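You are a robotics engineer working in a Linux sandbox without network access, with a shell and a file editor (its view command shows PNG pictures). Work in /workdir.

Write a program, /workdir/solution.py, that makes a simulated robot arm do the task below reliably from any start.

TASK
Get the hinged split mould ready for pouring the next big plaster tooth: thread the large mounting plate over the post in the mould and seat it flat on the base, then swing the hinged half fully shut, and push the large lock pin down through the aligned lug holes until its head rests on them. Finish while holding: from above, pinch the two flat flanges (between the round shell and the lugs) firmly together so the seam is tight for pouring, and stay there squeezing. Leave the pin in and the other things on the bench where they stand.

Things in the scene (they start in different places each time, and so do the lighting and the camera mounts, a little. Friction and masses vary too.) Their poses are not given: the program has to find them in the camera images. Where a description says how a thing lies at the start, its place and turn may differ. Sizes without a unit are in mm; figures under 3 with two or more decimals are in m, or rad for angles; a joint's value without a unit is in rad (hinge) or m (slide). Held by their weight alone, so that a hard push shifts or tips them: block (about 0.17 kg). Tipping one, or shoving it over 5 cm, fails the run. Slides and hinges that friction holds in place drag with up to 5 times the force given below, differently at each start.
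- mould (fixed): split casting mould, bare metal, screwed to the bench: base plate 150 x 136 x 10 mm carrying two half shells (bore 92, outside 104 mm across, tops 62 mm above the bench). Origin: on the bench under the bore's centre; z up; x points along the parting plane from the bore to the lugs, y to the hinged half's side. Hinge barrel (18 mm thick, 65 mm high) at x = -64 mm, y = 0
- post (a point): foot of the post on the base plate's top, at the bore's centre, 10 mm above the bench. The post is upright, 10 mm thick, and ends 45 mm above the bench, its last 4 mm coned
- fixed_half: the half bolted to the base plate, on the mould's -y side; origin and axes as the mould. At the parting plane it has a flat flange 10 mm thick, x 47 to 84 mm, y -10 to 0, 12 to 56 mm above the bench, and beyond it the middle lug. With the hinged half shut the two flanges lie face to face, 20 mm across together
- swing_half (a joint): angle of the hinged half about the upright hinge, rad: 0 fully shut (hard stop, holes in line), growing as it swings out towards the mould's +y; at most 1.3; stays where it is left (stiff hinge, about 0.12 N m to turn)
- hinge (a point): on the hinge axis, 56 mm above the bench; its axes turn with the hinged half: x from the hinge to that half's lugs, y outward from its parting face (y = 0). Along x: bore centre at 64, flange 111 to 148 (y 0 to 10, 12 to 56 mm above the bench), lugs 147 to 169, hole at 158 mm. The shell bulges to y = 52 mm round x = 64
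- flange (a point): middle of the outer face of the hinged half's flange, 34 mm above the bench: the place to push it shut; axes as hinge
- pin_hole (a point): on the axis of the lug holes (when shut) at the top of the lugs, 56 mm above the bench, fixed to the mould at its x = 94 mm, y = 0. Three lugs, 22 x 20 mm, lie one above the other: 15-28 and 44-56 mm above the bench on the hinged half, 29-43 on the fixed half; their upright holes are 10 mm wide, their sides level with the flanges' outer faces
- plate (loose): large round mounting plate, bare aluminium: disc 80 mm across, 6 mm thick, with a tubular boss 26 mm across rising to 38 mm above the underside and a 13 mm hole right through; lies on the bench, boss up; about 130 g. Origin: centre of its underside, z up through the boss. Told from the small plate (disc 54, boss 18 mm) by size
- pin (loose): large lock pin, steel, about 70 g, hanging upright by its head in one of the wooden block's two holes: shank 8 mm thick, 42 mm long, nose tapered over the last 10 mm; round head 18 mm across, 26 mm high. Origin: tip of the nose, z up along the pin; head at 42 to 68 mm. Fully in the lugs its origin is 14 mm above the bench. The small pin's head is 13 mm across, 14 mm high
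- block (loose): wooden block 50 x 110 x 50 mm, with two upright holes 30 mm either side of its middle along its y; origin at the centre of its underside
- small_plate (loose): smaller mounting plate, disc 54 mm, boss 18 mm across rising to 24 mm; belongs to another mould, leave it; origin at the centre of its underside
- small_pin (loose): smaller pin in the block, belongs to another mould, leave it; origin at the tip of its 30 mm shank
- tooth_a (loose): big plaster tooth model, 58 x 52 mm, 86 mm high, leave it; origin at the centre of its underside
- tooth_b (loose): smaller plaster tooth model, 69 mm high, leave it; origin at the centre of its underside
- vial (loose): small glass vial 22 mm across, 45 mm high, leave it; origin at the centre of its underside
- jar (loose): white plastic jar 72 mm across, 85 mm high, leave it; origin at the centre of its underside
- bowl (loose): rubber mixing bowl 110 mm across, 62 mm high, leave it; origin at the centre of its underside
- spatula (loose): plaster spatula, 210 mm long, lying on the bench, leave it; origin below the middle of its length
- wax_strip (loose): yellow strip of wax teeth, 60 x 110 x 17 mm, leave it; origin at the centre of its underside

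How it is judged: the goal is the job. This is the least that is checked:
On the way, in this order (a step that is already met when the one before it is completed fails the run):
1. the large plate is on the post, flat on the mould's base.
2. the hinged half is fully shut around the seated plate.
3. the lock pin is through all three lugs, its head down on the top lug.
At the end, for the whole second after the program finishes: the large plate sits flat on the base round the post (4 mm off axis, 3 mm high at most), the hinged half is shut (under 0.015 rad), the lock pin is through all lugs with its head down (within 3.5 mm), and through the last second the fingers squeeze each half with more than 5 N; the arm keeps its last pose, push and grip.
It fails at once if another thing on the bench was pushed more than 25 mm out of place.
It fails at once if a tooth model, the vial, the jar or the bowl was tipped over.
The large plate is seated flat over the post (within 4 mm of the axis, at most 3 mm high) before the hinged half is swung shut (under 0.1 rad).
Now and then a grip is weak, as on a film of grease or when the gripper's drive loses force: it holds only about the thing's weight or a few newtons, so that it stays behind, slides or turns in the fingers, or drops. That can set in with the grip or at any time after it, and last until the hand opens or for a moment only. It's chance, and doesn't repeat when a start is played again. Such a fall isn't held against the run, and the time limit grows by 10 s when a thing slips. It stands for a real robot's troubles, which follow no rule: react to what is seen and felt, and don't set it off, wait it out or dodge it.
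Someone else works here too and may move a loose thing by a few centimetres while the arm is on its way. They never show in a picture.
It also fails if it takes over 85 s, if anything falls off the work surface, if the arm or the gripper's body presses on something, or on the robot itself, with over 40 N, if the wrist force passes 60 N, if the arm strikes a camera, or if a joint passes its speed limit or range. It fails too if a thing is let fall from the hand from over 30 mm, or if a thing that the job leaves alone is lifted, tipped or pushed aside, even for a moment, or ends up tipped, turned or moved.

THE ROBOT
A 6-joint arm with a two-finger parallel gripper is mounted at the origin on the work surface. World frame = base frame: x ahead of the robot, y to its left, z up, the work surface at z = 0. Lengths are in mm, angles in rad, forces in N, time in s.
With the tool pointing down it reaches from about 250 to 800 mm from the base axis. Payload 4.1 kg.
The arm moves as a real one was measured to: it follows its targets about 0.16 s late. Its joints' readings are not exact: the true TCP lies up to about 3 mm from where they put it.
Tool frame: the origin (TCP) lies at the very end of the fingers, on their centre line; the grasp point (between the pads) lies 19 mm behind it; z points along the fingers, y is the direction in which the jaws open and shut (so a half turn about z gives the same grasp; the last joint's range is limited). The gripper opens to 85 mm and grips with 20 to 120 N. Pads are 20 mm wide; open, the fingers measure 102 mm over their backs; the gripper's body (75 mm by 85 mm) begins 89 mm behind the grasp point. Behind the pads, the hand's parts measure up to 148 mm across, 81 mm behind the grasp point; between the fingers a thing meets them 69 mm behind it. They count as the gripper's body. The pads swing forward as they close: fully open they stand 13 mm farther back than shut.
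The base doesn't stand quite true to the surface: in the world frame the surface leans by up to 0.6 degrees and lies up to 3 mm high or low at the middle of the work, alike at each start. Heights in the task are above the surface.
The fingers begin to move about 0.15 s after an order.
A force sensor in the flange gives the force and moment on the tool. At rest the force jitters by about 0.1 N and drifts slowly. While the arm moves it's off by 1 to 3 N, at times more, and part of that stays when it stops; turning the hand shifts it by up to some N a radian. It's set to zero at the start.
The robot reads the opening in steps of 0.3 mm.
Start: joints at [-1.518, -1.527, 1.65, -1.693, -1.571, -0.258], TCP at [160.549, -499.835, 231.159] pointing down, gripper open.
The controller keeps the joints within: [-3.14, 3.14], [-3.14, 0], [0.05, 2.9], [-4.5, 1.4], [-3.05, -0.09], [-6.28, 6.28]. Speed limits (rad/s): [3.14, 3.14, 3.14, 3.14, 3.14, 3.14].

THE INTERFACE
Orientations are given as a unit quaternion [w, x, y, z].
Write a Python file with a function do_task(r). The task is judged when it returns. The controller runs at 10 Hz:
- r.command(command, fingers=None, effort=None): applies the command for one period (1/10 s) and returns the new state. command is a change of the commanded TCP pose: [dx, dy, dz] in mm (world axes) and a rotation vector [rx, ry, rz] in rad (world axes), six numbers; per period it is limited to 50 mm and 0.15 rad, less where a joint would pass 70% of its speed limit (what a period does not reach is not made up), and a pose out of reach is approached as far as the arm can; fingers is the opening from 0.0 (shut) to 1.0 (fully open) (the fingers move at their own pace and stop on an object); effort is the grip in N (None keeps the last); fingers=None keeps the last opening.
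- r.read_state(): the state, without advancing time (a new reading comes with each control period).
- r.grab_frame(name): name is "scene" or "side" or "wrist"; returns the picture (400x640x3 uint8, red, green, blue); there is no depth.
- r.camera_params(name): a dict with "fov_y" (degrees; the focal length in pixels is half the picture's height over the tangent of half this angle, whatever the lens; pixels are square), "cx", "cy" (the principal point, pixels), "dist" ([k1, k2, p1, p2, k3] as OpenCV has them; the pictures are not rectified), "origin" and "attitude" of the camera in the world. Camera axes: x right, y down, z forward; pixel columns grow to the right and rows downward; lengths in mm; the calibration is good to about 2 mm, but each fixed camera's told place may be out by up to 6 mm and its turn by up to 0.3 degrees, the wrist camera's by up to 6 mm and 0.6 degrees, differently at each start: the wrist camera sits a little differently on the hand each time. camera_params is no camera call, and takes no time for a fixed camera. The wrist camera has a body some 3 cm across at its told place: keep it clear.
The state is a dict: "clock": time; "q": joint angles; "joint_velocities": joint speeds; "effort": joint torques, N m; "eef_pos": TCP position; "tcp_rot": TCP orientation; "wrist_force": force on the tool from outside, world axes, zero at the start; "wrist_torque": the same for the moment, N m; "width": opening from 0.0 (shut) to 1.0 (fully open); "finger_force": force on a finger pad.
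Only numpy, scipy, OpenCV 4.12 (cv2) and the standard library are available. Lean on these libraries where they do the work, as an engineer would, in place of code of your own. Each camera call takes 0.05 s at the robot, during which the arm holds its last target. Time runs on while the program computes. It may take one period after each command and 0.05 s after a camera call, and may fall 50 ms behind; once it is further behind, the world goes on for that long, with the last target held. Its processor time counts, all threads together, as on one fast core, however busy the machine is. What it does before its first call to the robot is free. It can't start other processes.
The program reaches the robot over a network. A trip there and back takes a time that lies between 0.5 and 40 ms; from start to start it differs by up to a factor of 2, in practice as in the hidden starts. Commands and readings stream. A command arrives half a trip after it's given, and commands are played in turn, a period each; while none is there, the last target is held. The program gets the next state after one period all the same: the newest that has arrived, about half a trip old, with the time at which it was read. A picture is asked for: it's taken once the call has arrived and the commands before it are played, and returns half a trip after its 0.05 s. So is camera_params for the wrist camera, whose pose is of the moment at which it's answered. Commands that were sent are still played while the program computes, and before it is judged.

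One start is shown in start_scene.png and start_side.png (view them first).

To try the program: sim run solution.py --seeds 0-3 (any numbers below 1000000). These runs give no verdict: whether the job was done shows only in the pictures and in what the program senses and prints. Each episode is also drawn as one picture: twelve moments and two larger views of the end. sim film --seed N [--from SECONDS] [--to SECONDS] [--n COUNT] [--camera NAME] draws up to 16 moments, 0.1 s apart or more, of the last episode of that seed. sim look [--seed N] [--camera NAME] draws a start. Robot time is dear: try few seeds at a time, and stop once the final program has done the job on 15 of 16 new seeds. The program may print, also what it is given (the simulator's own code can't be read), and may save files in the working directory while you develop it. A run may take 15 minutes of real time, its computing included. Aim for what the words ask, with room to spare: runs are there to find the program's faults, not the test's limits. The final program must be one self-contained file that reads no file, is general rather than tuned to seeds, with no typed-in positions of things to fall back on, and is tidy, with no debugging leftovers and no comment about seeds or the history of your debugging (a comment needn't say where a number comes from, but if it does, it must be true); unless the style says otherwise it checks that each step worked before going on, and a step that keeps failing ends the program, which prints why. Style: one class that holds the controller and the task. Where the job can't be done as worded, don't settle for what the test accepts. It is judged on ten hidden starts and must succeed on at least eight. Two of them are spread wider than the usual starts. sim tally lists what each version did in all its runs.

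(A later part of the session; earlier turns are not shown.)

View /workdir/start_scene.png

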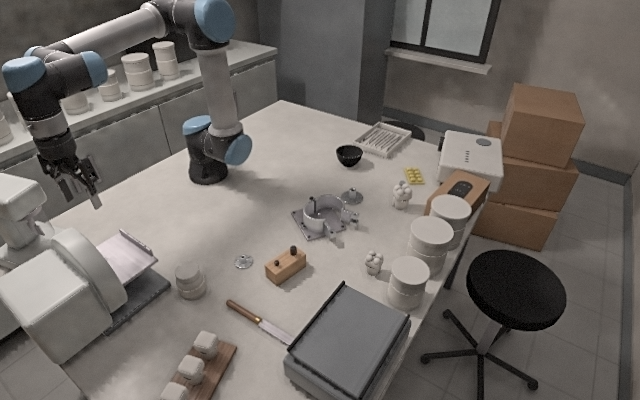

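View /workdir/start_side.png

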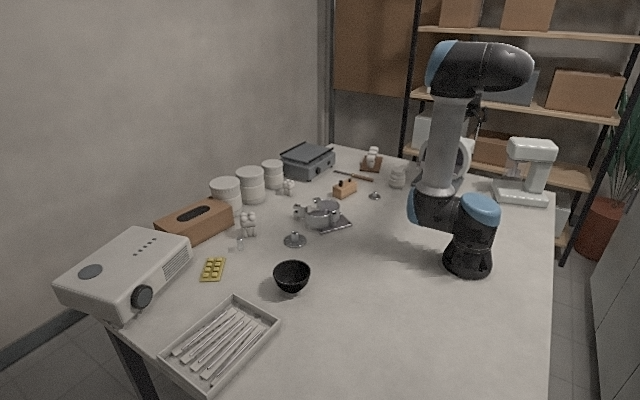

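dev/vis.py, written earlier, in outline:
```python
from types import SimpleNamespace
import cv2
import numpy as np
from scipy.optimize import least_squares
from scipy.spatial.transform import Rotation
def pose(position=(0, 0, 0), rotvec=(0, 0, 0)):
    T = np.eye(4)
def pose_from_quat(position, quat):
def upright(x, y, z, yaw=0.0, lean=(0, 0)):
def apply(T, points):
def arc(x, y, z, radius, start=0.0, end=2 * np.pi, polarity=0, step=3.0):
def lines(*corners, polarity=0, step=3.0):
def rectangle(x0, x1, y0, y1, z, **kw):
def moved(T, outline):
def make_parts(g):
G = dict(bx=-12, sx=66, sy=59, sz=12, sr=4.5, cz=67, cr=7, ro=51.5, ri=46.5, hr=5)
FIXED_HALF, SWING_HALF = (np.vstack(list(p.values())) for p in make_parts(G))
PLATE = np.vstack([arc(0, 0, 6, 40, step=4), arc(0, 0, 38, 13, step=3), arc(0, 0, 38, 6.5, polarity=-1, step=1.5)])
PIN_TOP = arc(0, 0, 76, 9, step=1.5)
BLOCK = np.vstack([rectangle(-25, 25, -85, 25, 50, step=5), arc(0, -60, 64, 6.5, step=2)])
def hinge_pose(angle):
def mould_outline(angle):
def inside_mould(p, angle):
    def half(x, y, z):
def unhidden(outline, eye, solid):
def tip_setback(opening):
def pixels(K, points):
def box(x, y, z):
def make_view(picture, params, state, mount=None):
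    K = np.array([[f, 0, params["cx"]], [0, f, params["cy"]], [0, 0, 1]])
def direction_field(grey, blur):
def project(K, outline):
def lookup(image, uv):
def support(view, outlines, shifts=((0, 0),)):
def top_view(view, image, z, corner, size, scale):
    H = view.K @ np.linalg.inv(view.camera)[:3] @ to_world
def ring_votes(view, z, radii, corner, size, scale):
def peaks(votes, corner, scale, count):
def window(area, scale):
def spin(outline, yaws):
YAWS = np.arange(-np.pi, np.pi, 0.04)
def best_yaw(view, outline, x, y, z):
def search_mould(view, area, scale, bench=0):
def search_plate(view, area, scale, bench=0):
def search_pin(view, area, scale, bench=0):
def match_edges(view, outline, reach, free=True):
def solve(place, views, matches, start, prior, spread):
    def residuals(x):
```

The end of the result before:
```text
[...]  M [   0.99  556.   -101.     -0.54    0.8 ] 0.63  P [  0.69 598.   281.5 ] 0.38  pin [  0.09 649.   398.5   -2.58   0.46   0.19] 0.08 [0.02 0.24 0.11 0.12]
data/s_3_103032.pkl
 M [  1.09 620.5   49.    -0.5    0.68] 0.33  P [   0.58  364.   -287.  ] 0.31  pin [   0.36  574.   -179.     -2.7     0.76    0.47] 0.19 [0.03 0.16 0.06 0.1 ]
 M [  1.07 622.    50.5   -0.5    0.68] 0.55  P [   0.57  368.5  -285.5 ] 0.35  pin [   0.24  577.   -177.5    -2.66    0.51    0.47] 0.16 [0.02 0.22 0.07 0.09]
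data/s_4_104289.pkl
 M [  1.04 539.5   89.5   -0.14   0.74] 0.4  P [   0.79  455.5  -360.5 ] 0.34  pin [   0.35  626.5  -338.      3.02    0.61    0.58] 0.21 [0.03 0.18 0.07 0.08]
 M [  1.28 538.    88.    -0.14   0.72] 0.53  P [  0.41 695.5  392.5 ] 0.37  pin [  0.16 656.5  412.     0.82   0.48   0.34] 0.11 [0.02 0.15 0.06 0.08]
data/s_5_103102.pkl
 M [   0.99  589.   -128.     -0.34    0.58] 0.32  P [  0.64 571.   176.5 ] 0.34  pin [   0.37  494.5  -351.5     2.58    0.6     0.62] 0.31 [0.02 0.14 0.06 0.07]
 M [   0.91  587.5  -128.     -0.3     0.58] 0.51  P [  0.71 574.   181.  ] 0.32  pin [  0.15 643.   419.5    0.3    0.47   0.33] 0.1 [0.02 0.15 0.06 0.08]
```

```bash
cd /workdir; cat > dev/t2.py <<'E'
import sys,glob,pickle,time; sys.path.insert(0,'dev')
from vis import *
import vis
np.set_printoptions(precision=2,suppress=True,linewidth=200)
AREA=((280,800),(-500,500))
def mpose(x): return upright(*x[:4],x[4:6])
def corr(c): return pose(c[:3],c[3:6])
def ba(views,m0,G):
    fx,sw=make_parts(G); F=np.vstack(list(fx.values()));S=np.vstack(list(sw.values()))
    names=np.concatenate([[k]*len(v) for k,v in {**fx,**sw}.items()])
    def outl(a): return np.vstack([F,moved(hinge_pose(a),S)])
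    def place(x,v):
        return moved(np.linalg.inv(v.tool@v.mount@corr(x[7:]))@mpose(x),outl(x[6])[v.seen])
    spread=np.r_[30,30,3,.3,.01,.01,.3,4,4,4,.007,.007,.007]
    prior=np.r_[m0[1],m0[2],0,m0[3],0,0,m0[4],np.zeros(6)]
    ms=[]
    for v in views:
        v.seen=unhidden(outl(m0[4]),apply(np.linalg.inv(mpose(prior)),v.camera[:3,3]),lambda p:inside_mould(p,m0[4]))
        sh=np.mgrid[-14:15,-14:15].reshape(2,-1).T
        s=support(v,[moved(mpose(prior),outl(m0[4])[v.seen])],sh)[0]
        d=sh[s.argmax()]; x=prior.copy(); x[10]=d[1]/v.K[0,0]; x[11]=-d[0]/v.K[0,0]
        for reach in (4,2.5):
            m=match_edges(v,place(x,v),reach); x=solve(place,[v],[m],x,prior,spread*3)
        ms.append(match_edges(v,place(x,v),2))
    x=solve(place,views,ms,prior,prior,spread)
    for it in range(2):
        ms=[match_edges(v,place(x,v),2) for v in views]
        x=solve(place,views,ms,x,prior,spread)
    ms=[match_edges(v,place(x,v),2) for v in views]
    return x,ms,names,place,outl
if __name__=='__main__':
  out=[]
  for fn in ['data/p1.pkl']+sorted(glob.glob('data/s_*')):
    f,sh,log=pickle.load(open(fn,'rb'))
    sh=[s for s in sh if s[0][0] in 'hm']
    views=[make_view(*s[1:]) for s in sh]
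    m0=max(search_mould(v,AREA,1.5)[0] for v in views[:2])
    t=time.process_time();x,ms,names,place,outl=ba(views,m0,G)
    print(fn,x[:3],x[3].round(3),np.degrees(x[4:6]),x[6].round(3),x[7:10],np.degrees(x[10:]),round(time.process_time()-t,2))
    for v,m,s in zip(views,ms,sh):
        n=names[v.seen][m.index]
        print('   ',s[0],len(m.index),v.seen.sum(),'mad %.2f'%np.median(abs(m.offset)),' '.join('%s %.2f/%.2f'%(k,np.median(m.offset[n==k]),np.median(abs(m.offset[n==k]))) for k in dict.fromkeys(names) if (n==k).sum()>3))
        v.camera=v.tool@v.mount@corr(x[7:])
    out.append((views,x))
  ims=[]
  for views,x in out[:4]:
    v=views[3]; o=moved(mpose(x),outl(x[6])[v.seen]); a=draw(v,o,s=3); c=pixels(v.K,apply(np.linalg.inv(v.camera),o[:,:3])).mean(0)*3
    ims.append(cv2.getRectSubPix(a,(900,750),tuple(c)))
  cv2.imwrite('m.png',np.vstack([np.hstack(ims[:2]),np.hstack(ims[2:])]))
  pickle.dump(out,open('data/ba.pk','wb'))
E
python3 dev/t2.py
```

View /workdir/m.png

```text
data/p1.pkl [517.85  77.76  -0.07] -0.176 [-0.07  0.96] 0.993 [-3.68 -2.75 -0.77] [0.04 0.54 0.29] 0.88
    hi_r 374 513 mad 0.48 base 0.58/0.63 screws 0.02/0.34 cap 0.56/0.83 rim 0.18/0.45 flange 0.61/0.71 lug -0.17/0.73 srim -0.03/0.18
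    hi_l 502 518 mad 0.50 base 0.32/0.59 screws 0.10/0.35 cap 0.73/0.73 rim -0.07/0.40 flange -0.22/0.32 lug -0.71/0.75 srim 0.19/0.44 sflange 0.38/0.57 shole -0.47/0.47
    m180 498 509 mad 0.62 base 0.58/0.60 screws -0.14/0.58 cap 0.34/0.63 rim -0.13/0.47 flange 0.12/0.20 lug -0.59/0.70 srim -0.18/0.79 sflange 0.50/0.61 shole -1.00/1.00
    m110 436 506 mad 0.68 base 0.49/0.70 screws -0.42/0.60 cap 0.24/0.52 rim 0.04/0.62 flange 0.37/0.41 lug -0.57/0.83 srim -0.84/0.96 sflange -0.02/0.42 shole -0.94/0.94
    m110_90 329 493 mad 0.56 base 0.37/0.60 screws -0.23/0.78 cap -0.17/0.39 rim 0.16/0.32 lug 1.47/1.47 srim -0.03/0.59 sflange 0.21/0.30 shole -1.19/1.19
    m110_180 435 502 mad 0.55 base 0.39/0.64 screws -0.61/0.71 cap 0.57/0.58 rim 0.15/0.51 flange 0.05/0.34 lug -0.48/0.53 srim -0.07/0.59 sflange 0.24/0.27 shole -1.05/1.05
data/s_0_106938.pkl [531.8  -18.35  -0.2 ] 0.076 [0.43 0.37] 1.02 [ 2.65 -1.4  -0.7 ] [-0.03 -0.27 -0.42] 0.33
    hi_r 488 515 mad 0.47 base -0.25/0.83 screws 0.14/0.44 cap 0.26/0.74 rim -0.06/0.33 flange 0.16/0.28 lug 0.01/0.33 srim 0.29/0.42 sflange 0.44/0.56 shole -0.56/0.56
    hi_l 491 498 mad 0.34 base 0.49/0.54 screws 0.22/0.38 cap 0.93/1.00 rim 0.03/0.27 flange 0.20/0.31 lug -0.18/0.38 srim 0.00/0.25 sflange 0.07/0.18 shole 0.20/0.26
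    m0 414 499 mad 0.56 base 0.70/0.82 screws -0.15/0.31 rim -0.09/0.82 flange 0.73/0.93 lug 0.08/0.42 srim -0.11/0.47 sflange 0.10/0.29 shole -0.18/0.28
    m90 257 489 mad 0.64 base 0.66/0.78 screws -0.40/0.40 cap 0.24/0.73 rim -0.98/1.22 flange -0.04/0.42 srim -0.39/0.76 sflange 0.11/0.38 shole -0.33/0.49
data/s_1_104372.pkl [575.87 -13.1    0.03] 0.488 [-0.04  0.26] 0.932 [-2.57 -0.45 -0.05] [-0.39 -0.04 -0.03] 0.34
    hi_r 510 520 mad 0.38 base 0.55/0.57 screws 0.35/0.47 cap -0.59/0.98 rim 0.04/0.33 flange 0.29/0.38 lug -0.21/0.70 srim 0.04/0.14 sflange -0.06/0.18 shole -0.07/0.32
    hi_l 485 493 mad 0.41 base 0.13/0.66 screws -0.29/0.55 cap 0.13/0.13 rim -0.21/0.42 flange -0.12/0.18 lug -0.48/0.58 srim 0.08/0.40 sflange -0.04/0.33 shole 0.09/0.11
    m0 468 500 mad 0.58 base 0.10/0.49 screws -0.41/0.95 cap -0.07/0.52 rim -0.07/0.64 flange 0.37/0.37 lug -0.33/0.46 srim 0.23/0.71 sflange 0.42/0.52 shole -0.96/1.10
    m90 287 482 mad 0.42 base -0.02/0.36 screws -0.07/0.82 flange 0.03/0.15 lug -0.99/1.04 srim 0.14/0.69 sflange 0.05/0.38 shole -0.38/0.38
data/s_2_103944.pkl [ 554.93 -111.7    -1.84] -0.542 [0.22 0.5 ] 0.805 [ 2.59 -2.7  -3.98] [-0.15  0.33  0.19] 0.39
    hi_r 506 510 mad 0.39 base 0.50/0.72 screws 0.21/0.34 cap 0.37/0.83 rim 0.27/0.34 flange 0.13/0.20 lug -0.07/0.56 srim -0.03/0.25 sflange -0.35/0.41 shole -0.03/0.22
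    hi_l 488 496 mad 0.43 base -0.78/1.09 screws 0.03/0.51 cap 0.26/0.57 rim 0.28/0.40 flange 0.63/0.87 lug -0.26/0.52 srim 0.26/0.33 sflange 0.21/0.27 shole -0.32/0.32
    m0 477 499 mad 0.74 base -0.02/0.80 screws -0.45/0.77 cap 0.48/1.16 rim -0.10/0.83 flange 0.97/0.97 lug -0.41/0.41 srim -0.07/0.67 sflange 0.62/0.62 shole -0.52/0.53
    m90 85 481 mad 0.70 base -0.53/0.89 screws -0.09/1.35 srim 0.16/0.38
data/s_3_103032.pkl [622.94  48.12  -0.63] -0.487 [0.01 0.34] 0.682 [ 1.71 -0.31 -1.22] [ 0.12 -0.14  0.24] 0.34
    hi_r 486 511 mad 0.48 base 0.54/0.79 screws 0.03/0.50 cap 0.27/0.76 rim 0.12/0.28 flange 0.58/0.61 lug -0.03/0.15 srim 0.31/0.60 sflange 0.15/0.47 shole -0.02/0.17
    hi_l 493 523 mad 0.46 base 0.07/0.62 screws 0.38/0.60 cap 0.50/0.65 rim 0.23/0.31 flange -0.22/0.42 lug -0.15/0.51 srim 0.10/0.23 sflange 0.45/0.48 shole -0.40/0.40
    m0 332 527 mad 0.57 base 0.52/0.70 screws -0.23/0.40 cap 0.61/0.61 rim 0.02/0.44 flange 0.82/0.82 srim 0.01/0.74
    m90 429 517 mad 0.49 base 0.23/0.52 screws -0.21/0.47 cap 0.24/0.79 rim -0.12/0.36 flange -0.12/0.25 lug 0.07/0.46 srim -0.11/0.59 sflange 0.33/0.52 shole -0.91/1.14
data/s_4_104289.pkl [535.4   86.93   0.86] -0.13 [0.44 0.43] 0.71 [-0.56  0.88  1.77] [-0.13  0.29 -0.13] 0.34
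    hi_r 502 510 mad 0.45 base 0.09/0.38 screws 0.08/0.44 cap 0.20/0.42 rim 0.45/0.54 flange 0.15/0.56 lug -0.02/0.71 srim 0.19/0.40 sflange 0.07/0.33 shole -0.24/0.24
    hi_l 525 525 mad 0.39 base 0.12/0.53 screws 0.20/0.46 cap 0.32/0.62 rim 0.02/0.33 flange 0.16/0.40 lug -0.01/0.32 srim 0.11/0.33 sflange 0.26/0.28 shole -0.22/0.43
    m0 456 501 mad 0.49 base 0.20/0.55 screws -0.19/0.48 cap 0.55/1.27 rim -0.03/0.38 flange 0.10/0.19 lug -0.20/0.51 srim 0.07/0.37 sflange 0.17/0.49 shole -0.89/0.89
    m90 504 520 mad 0.49 base 0.33/0.42 screws -0.25/0.64 cap 0.33/1.10 rim -0.03/0.45 flange 0.26/0.28 lug -0.05/0.56 srim -0.08/0.45 sflange 0.11/0.48 shole -1.30/1.30
data/s_5_103102.pkl [ 594.11 -124.11   -1.83] -0.317 [-0.41  0.08] 0.584 [-1.07 -3.77 -4.22] [ 0.09 -0.39 -0.17] 0.56
    hi_r 503 523 mad 0.53 base 0.29/0.89 screws 0.30/0.49 cap 0.57/1.10 rim -0.07/0.22 flange 0.42/0.61 lug -0.28/0.42 srim 0.19/0.48 sflange 0.00/0.65 shole 0.01/0.37
    hi_l 438 467 mad 0.38 base 0.04/0.44 screws -0.12/0.50 cap 0.50/0.75 rim 0.13/0.35 flange 0.08/0.27 lug 0.12/0.36 srim -0.14/0.32 sflange 0.14/0.33 shole 0.15/0.36
    m0 366 465 mad 0.55 base -0.02/0.80 screws -0.26/0.36 cap 0.96/1.01 rim -0.19/0.56 flange 0.23/0.28 lug -0.02/0.16 srim -0.15/0.88 sflange 0.37/0.41 shole -0.99/0.99
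    m90 25 449 mad 0.43 base 0.10/0.43 screws -0.27/0.44
```

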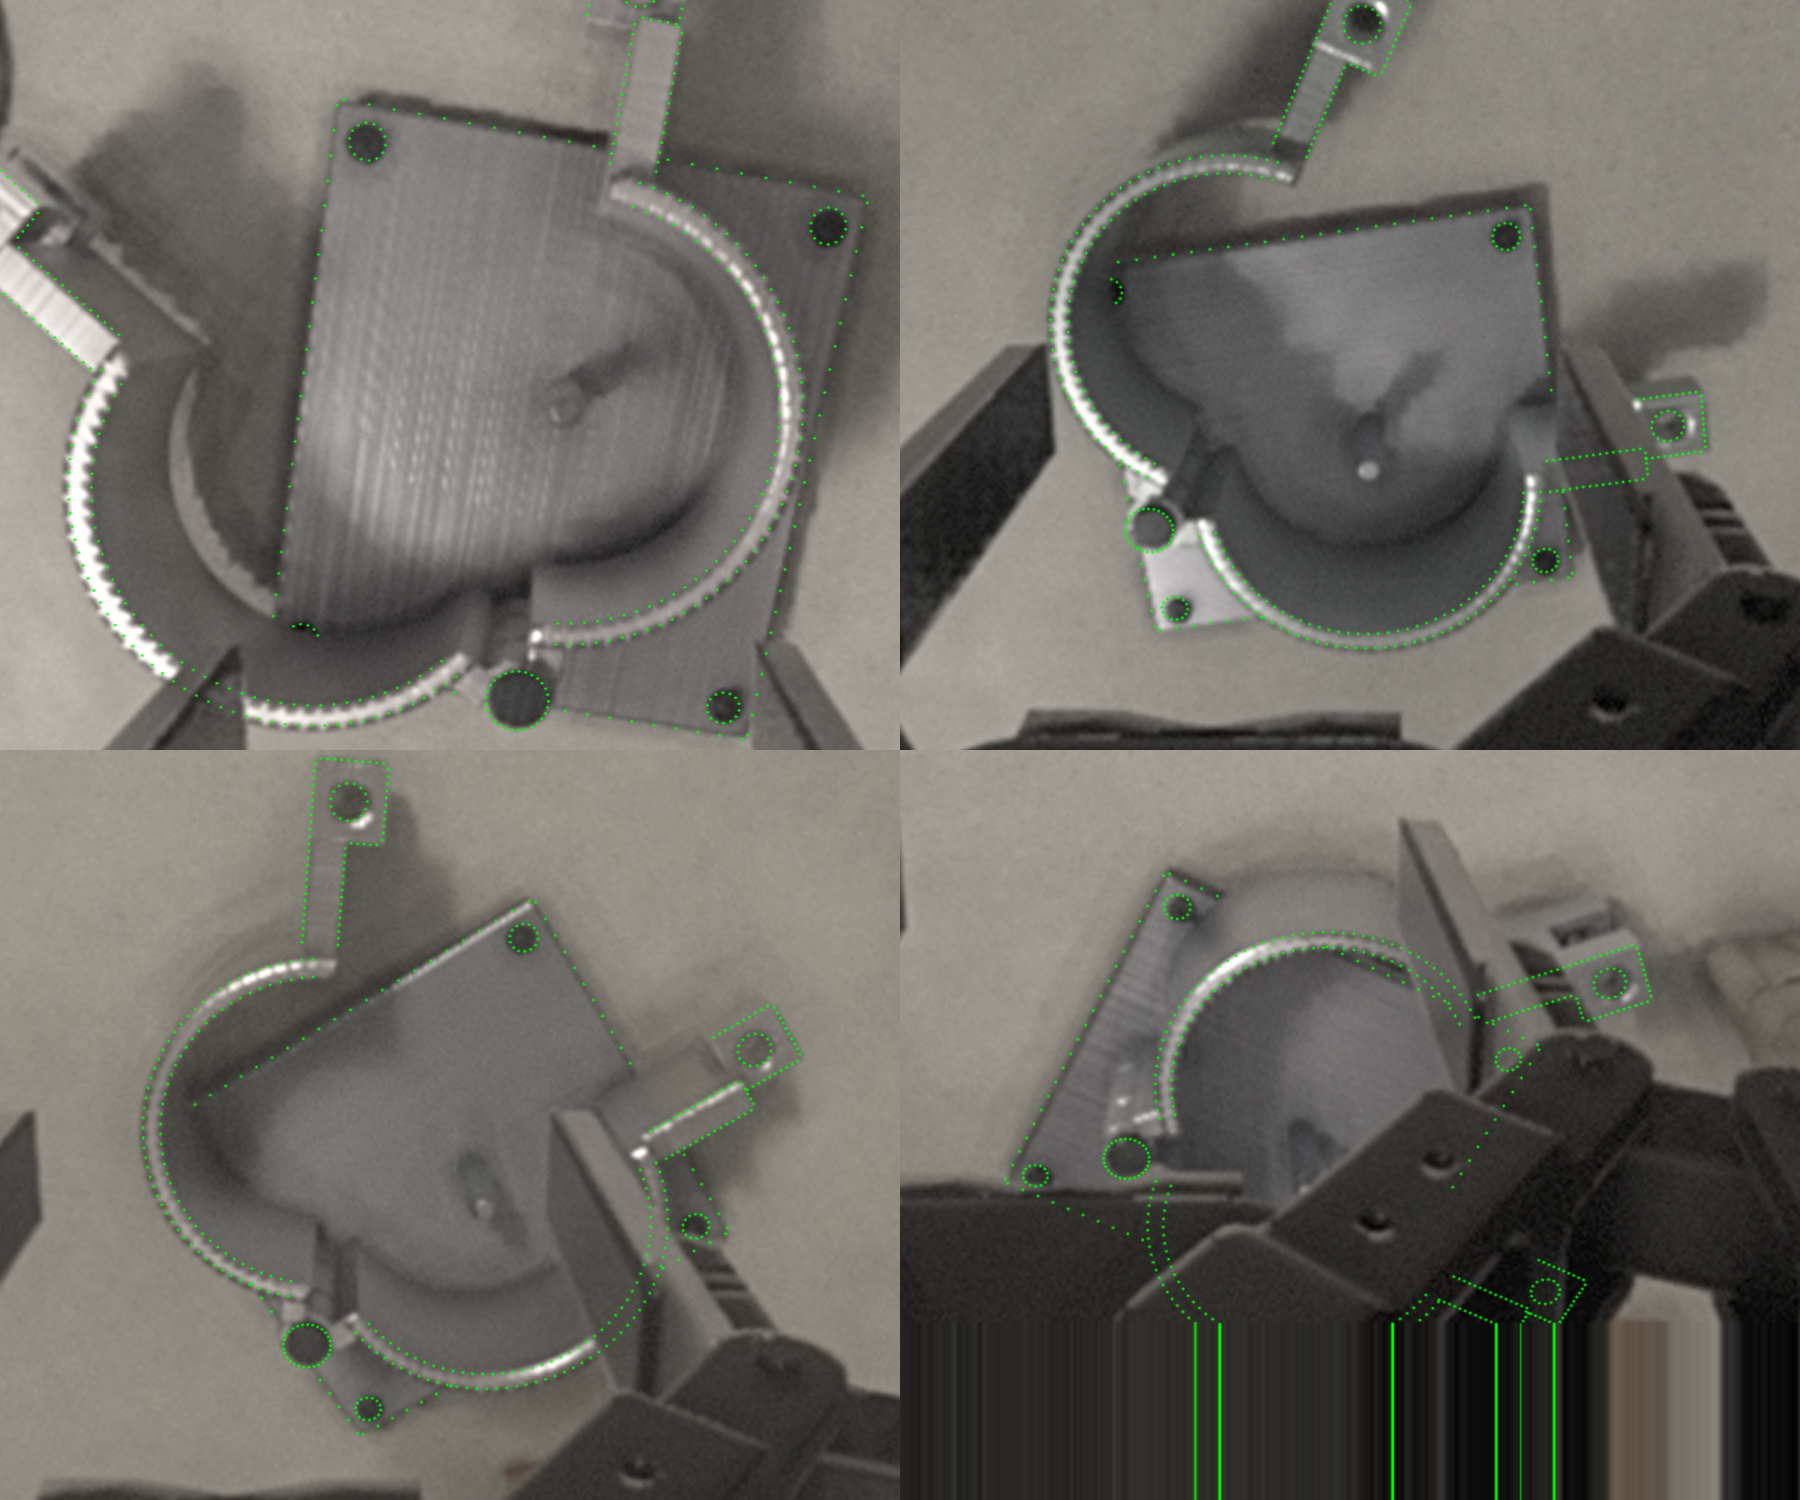

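```bash
cd /workdir; cat > dev/t3.py <<'E'
import sys; sys.path.insert(0,'dev')
from t2 import *
out=pickle.load(open('data/ba.pk','rb'))
keys=list(G); g0=np.array([G[k] for k in keys],float)
def outl(g,a):
    fx,sw=make_parts(g); return np.vstack([np.vstack(list(fx.values())),moved(hinge_pose(a),np.vstack(list(sw.values())))])
import vis
_arc=vis.arc
def arc2(x,y,z,radius,start=0.0,end=2*np.pi,polarity=0,step=3.0):
    nom=min((4.5,7,51.5,46.5,5),key=lambda r:abs(r-radius)) if radius>6.2 else 4.5
    return _arc(x,y,z,radius,start,end,polarity,step*radius/nom)
vis.arc=arc2
for views,x in out:
    views=[v for v in views]
    def place(y,v):
        g=dict(zip(keys,y[14:])); o=moved(np.linalg.inv(v.tool@v.mount@corr(y[7:13]))@mpose(y),outl(g,y[6])[v.seen]); o[:,[0,1,3,4]]*=1+y[13]; return o
    spread=np.r_[30,30,3,.3,.01,.01,.3,4,4,4,.007,.007,.007,.01,np.ones(len(keys))]
    y=np.r_[x,0,g0]; prior=y.copy(); prior[7:13]=0;prior[2]=0;prior[4:6]=0
    for it in range(3):
        ms=[match_edges(v,place(y,v),2) for v in views]
        y=solve(place,views,ms,y,prior,spread)
    print(y[:3],y[7:10],np.degrees(y[10:13]),'f%.4f'%y[13],' '.join('%s %.2f'%(k,a) for k,a in zip(keys,y[14:])),[round(float(np.median(abs(m.offset))),2) for m in ms])
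E
python3 dev/t3.py
python3 - <<'E'
import sys; sys.path.insert(0,'dev')
from t2 import *
out=pickle.load(open('data/ba.pk','rb'))
ims=[]
for views,x in out[:4]:
    v=views[2]; v.camera=v.mount@corr(x[7:]); z=-13
    o=np.vstack([np.vstack([lines((10,s*49,z-35),(10,s*49,z),(10,s*42.5,z),(-10,s*42.5,z),(-10,s*42.5,z-35),step=1.5),lines((10,s*42.5,z),(10,s*42.5,z-35),step=1.5)]) for s in(-1,1)])
    a=draw(v,o,s=5); ims.append(a[1080:1700,600:2400][:500])
cv2.imwrite('m.png',np.vstack(ims))
E
```

View /workdir/m.png

```text
Traceback (most recent call last):
  File "/workdir/dev/t3.py", line 20, in <module>
    ms=[match_edges(v,place(y,v),2) for v in views]
                      ~~~~~^^^^^
  File "/workdir/dev/t3.py", line 16, in place
    g=dict(zip(keys,y[14:])); o=moved(np.linalg.inv(v.tool@v.mount@corr(y[7:13]))@mpose(y),outl(g,y[6])[v.seen]); o[:,[0,1,3,4]]*=1+y[13]; return o
                                                                                           ~~~~~~~~~~~~^^^^^^^^
IndexError: boolean index did not match indexed array along axis 0; size of axis is 529 but size of corresponding boolean axis is 531
```

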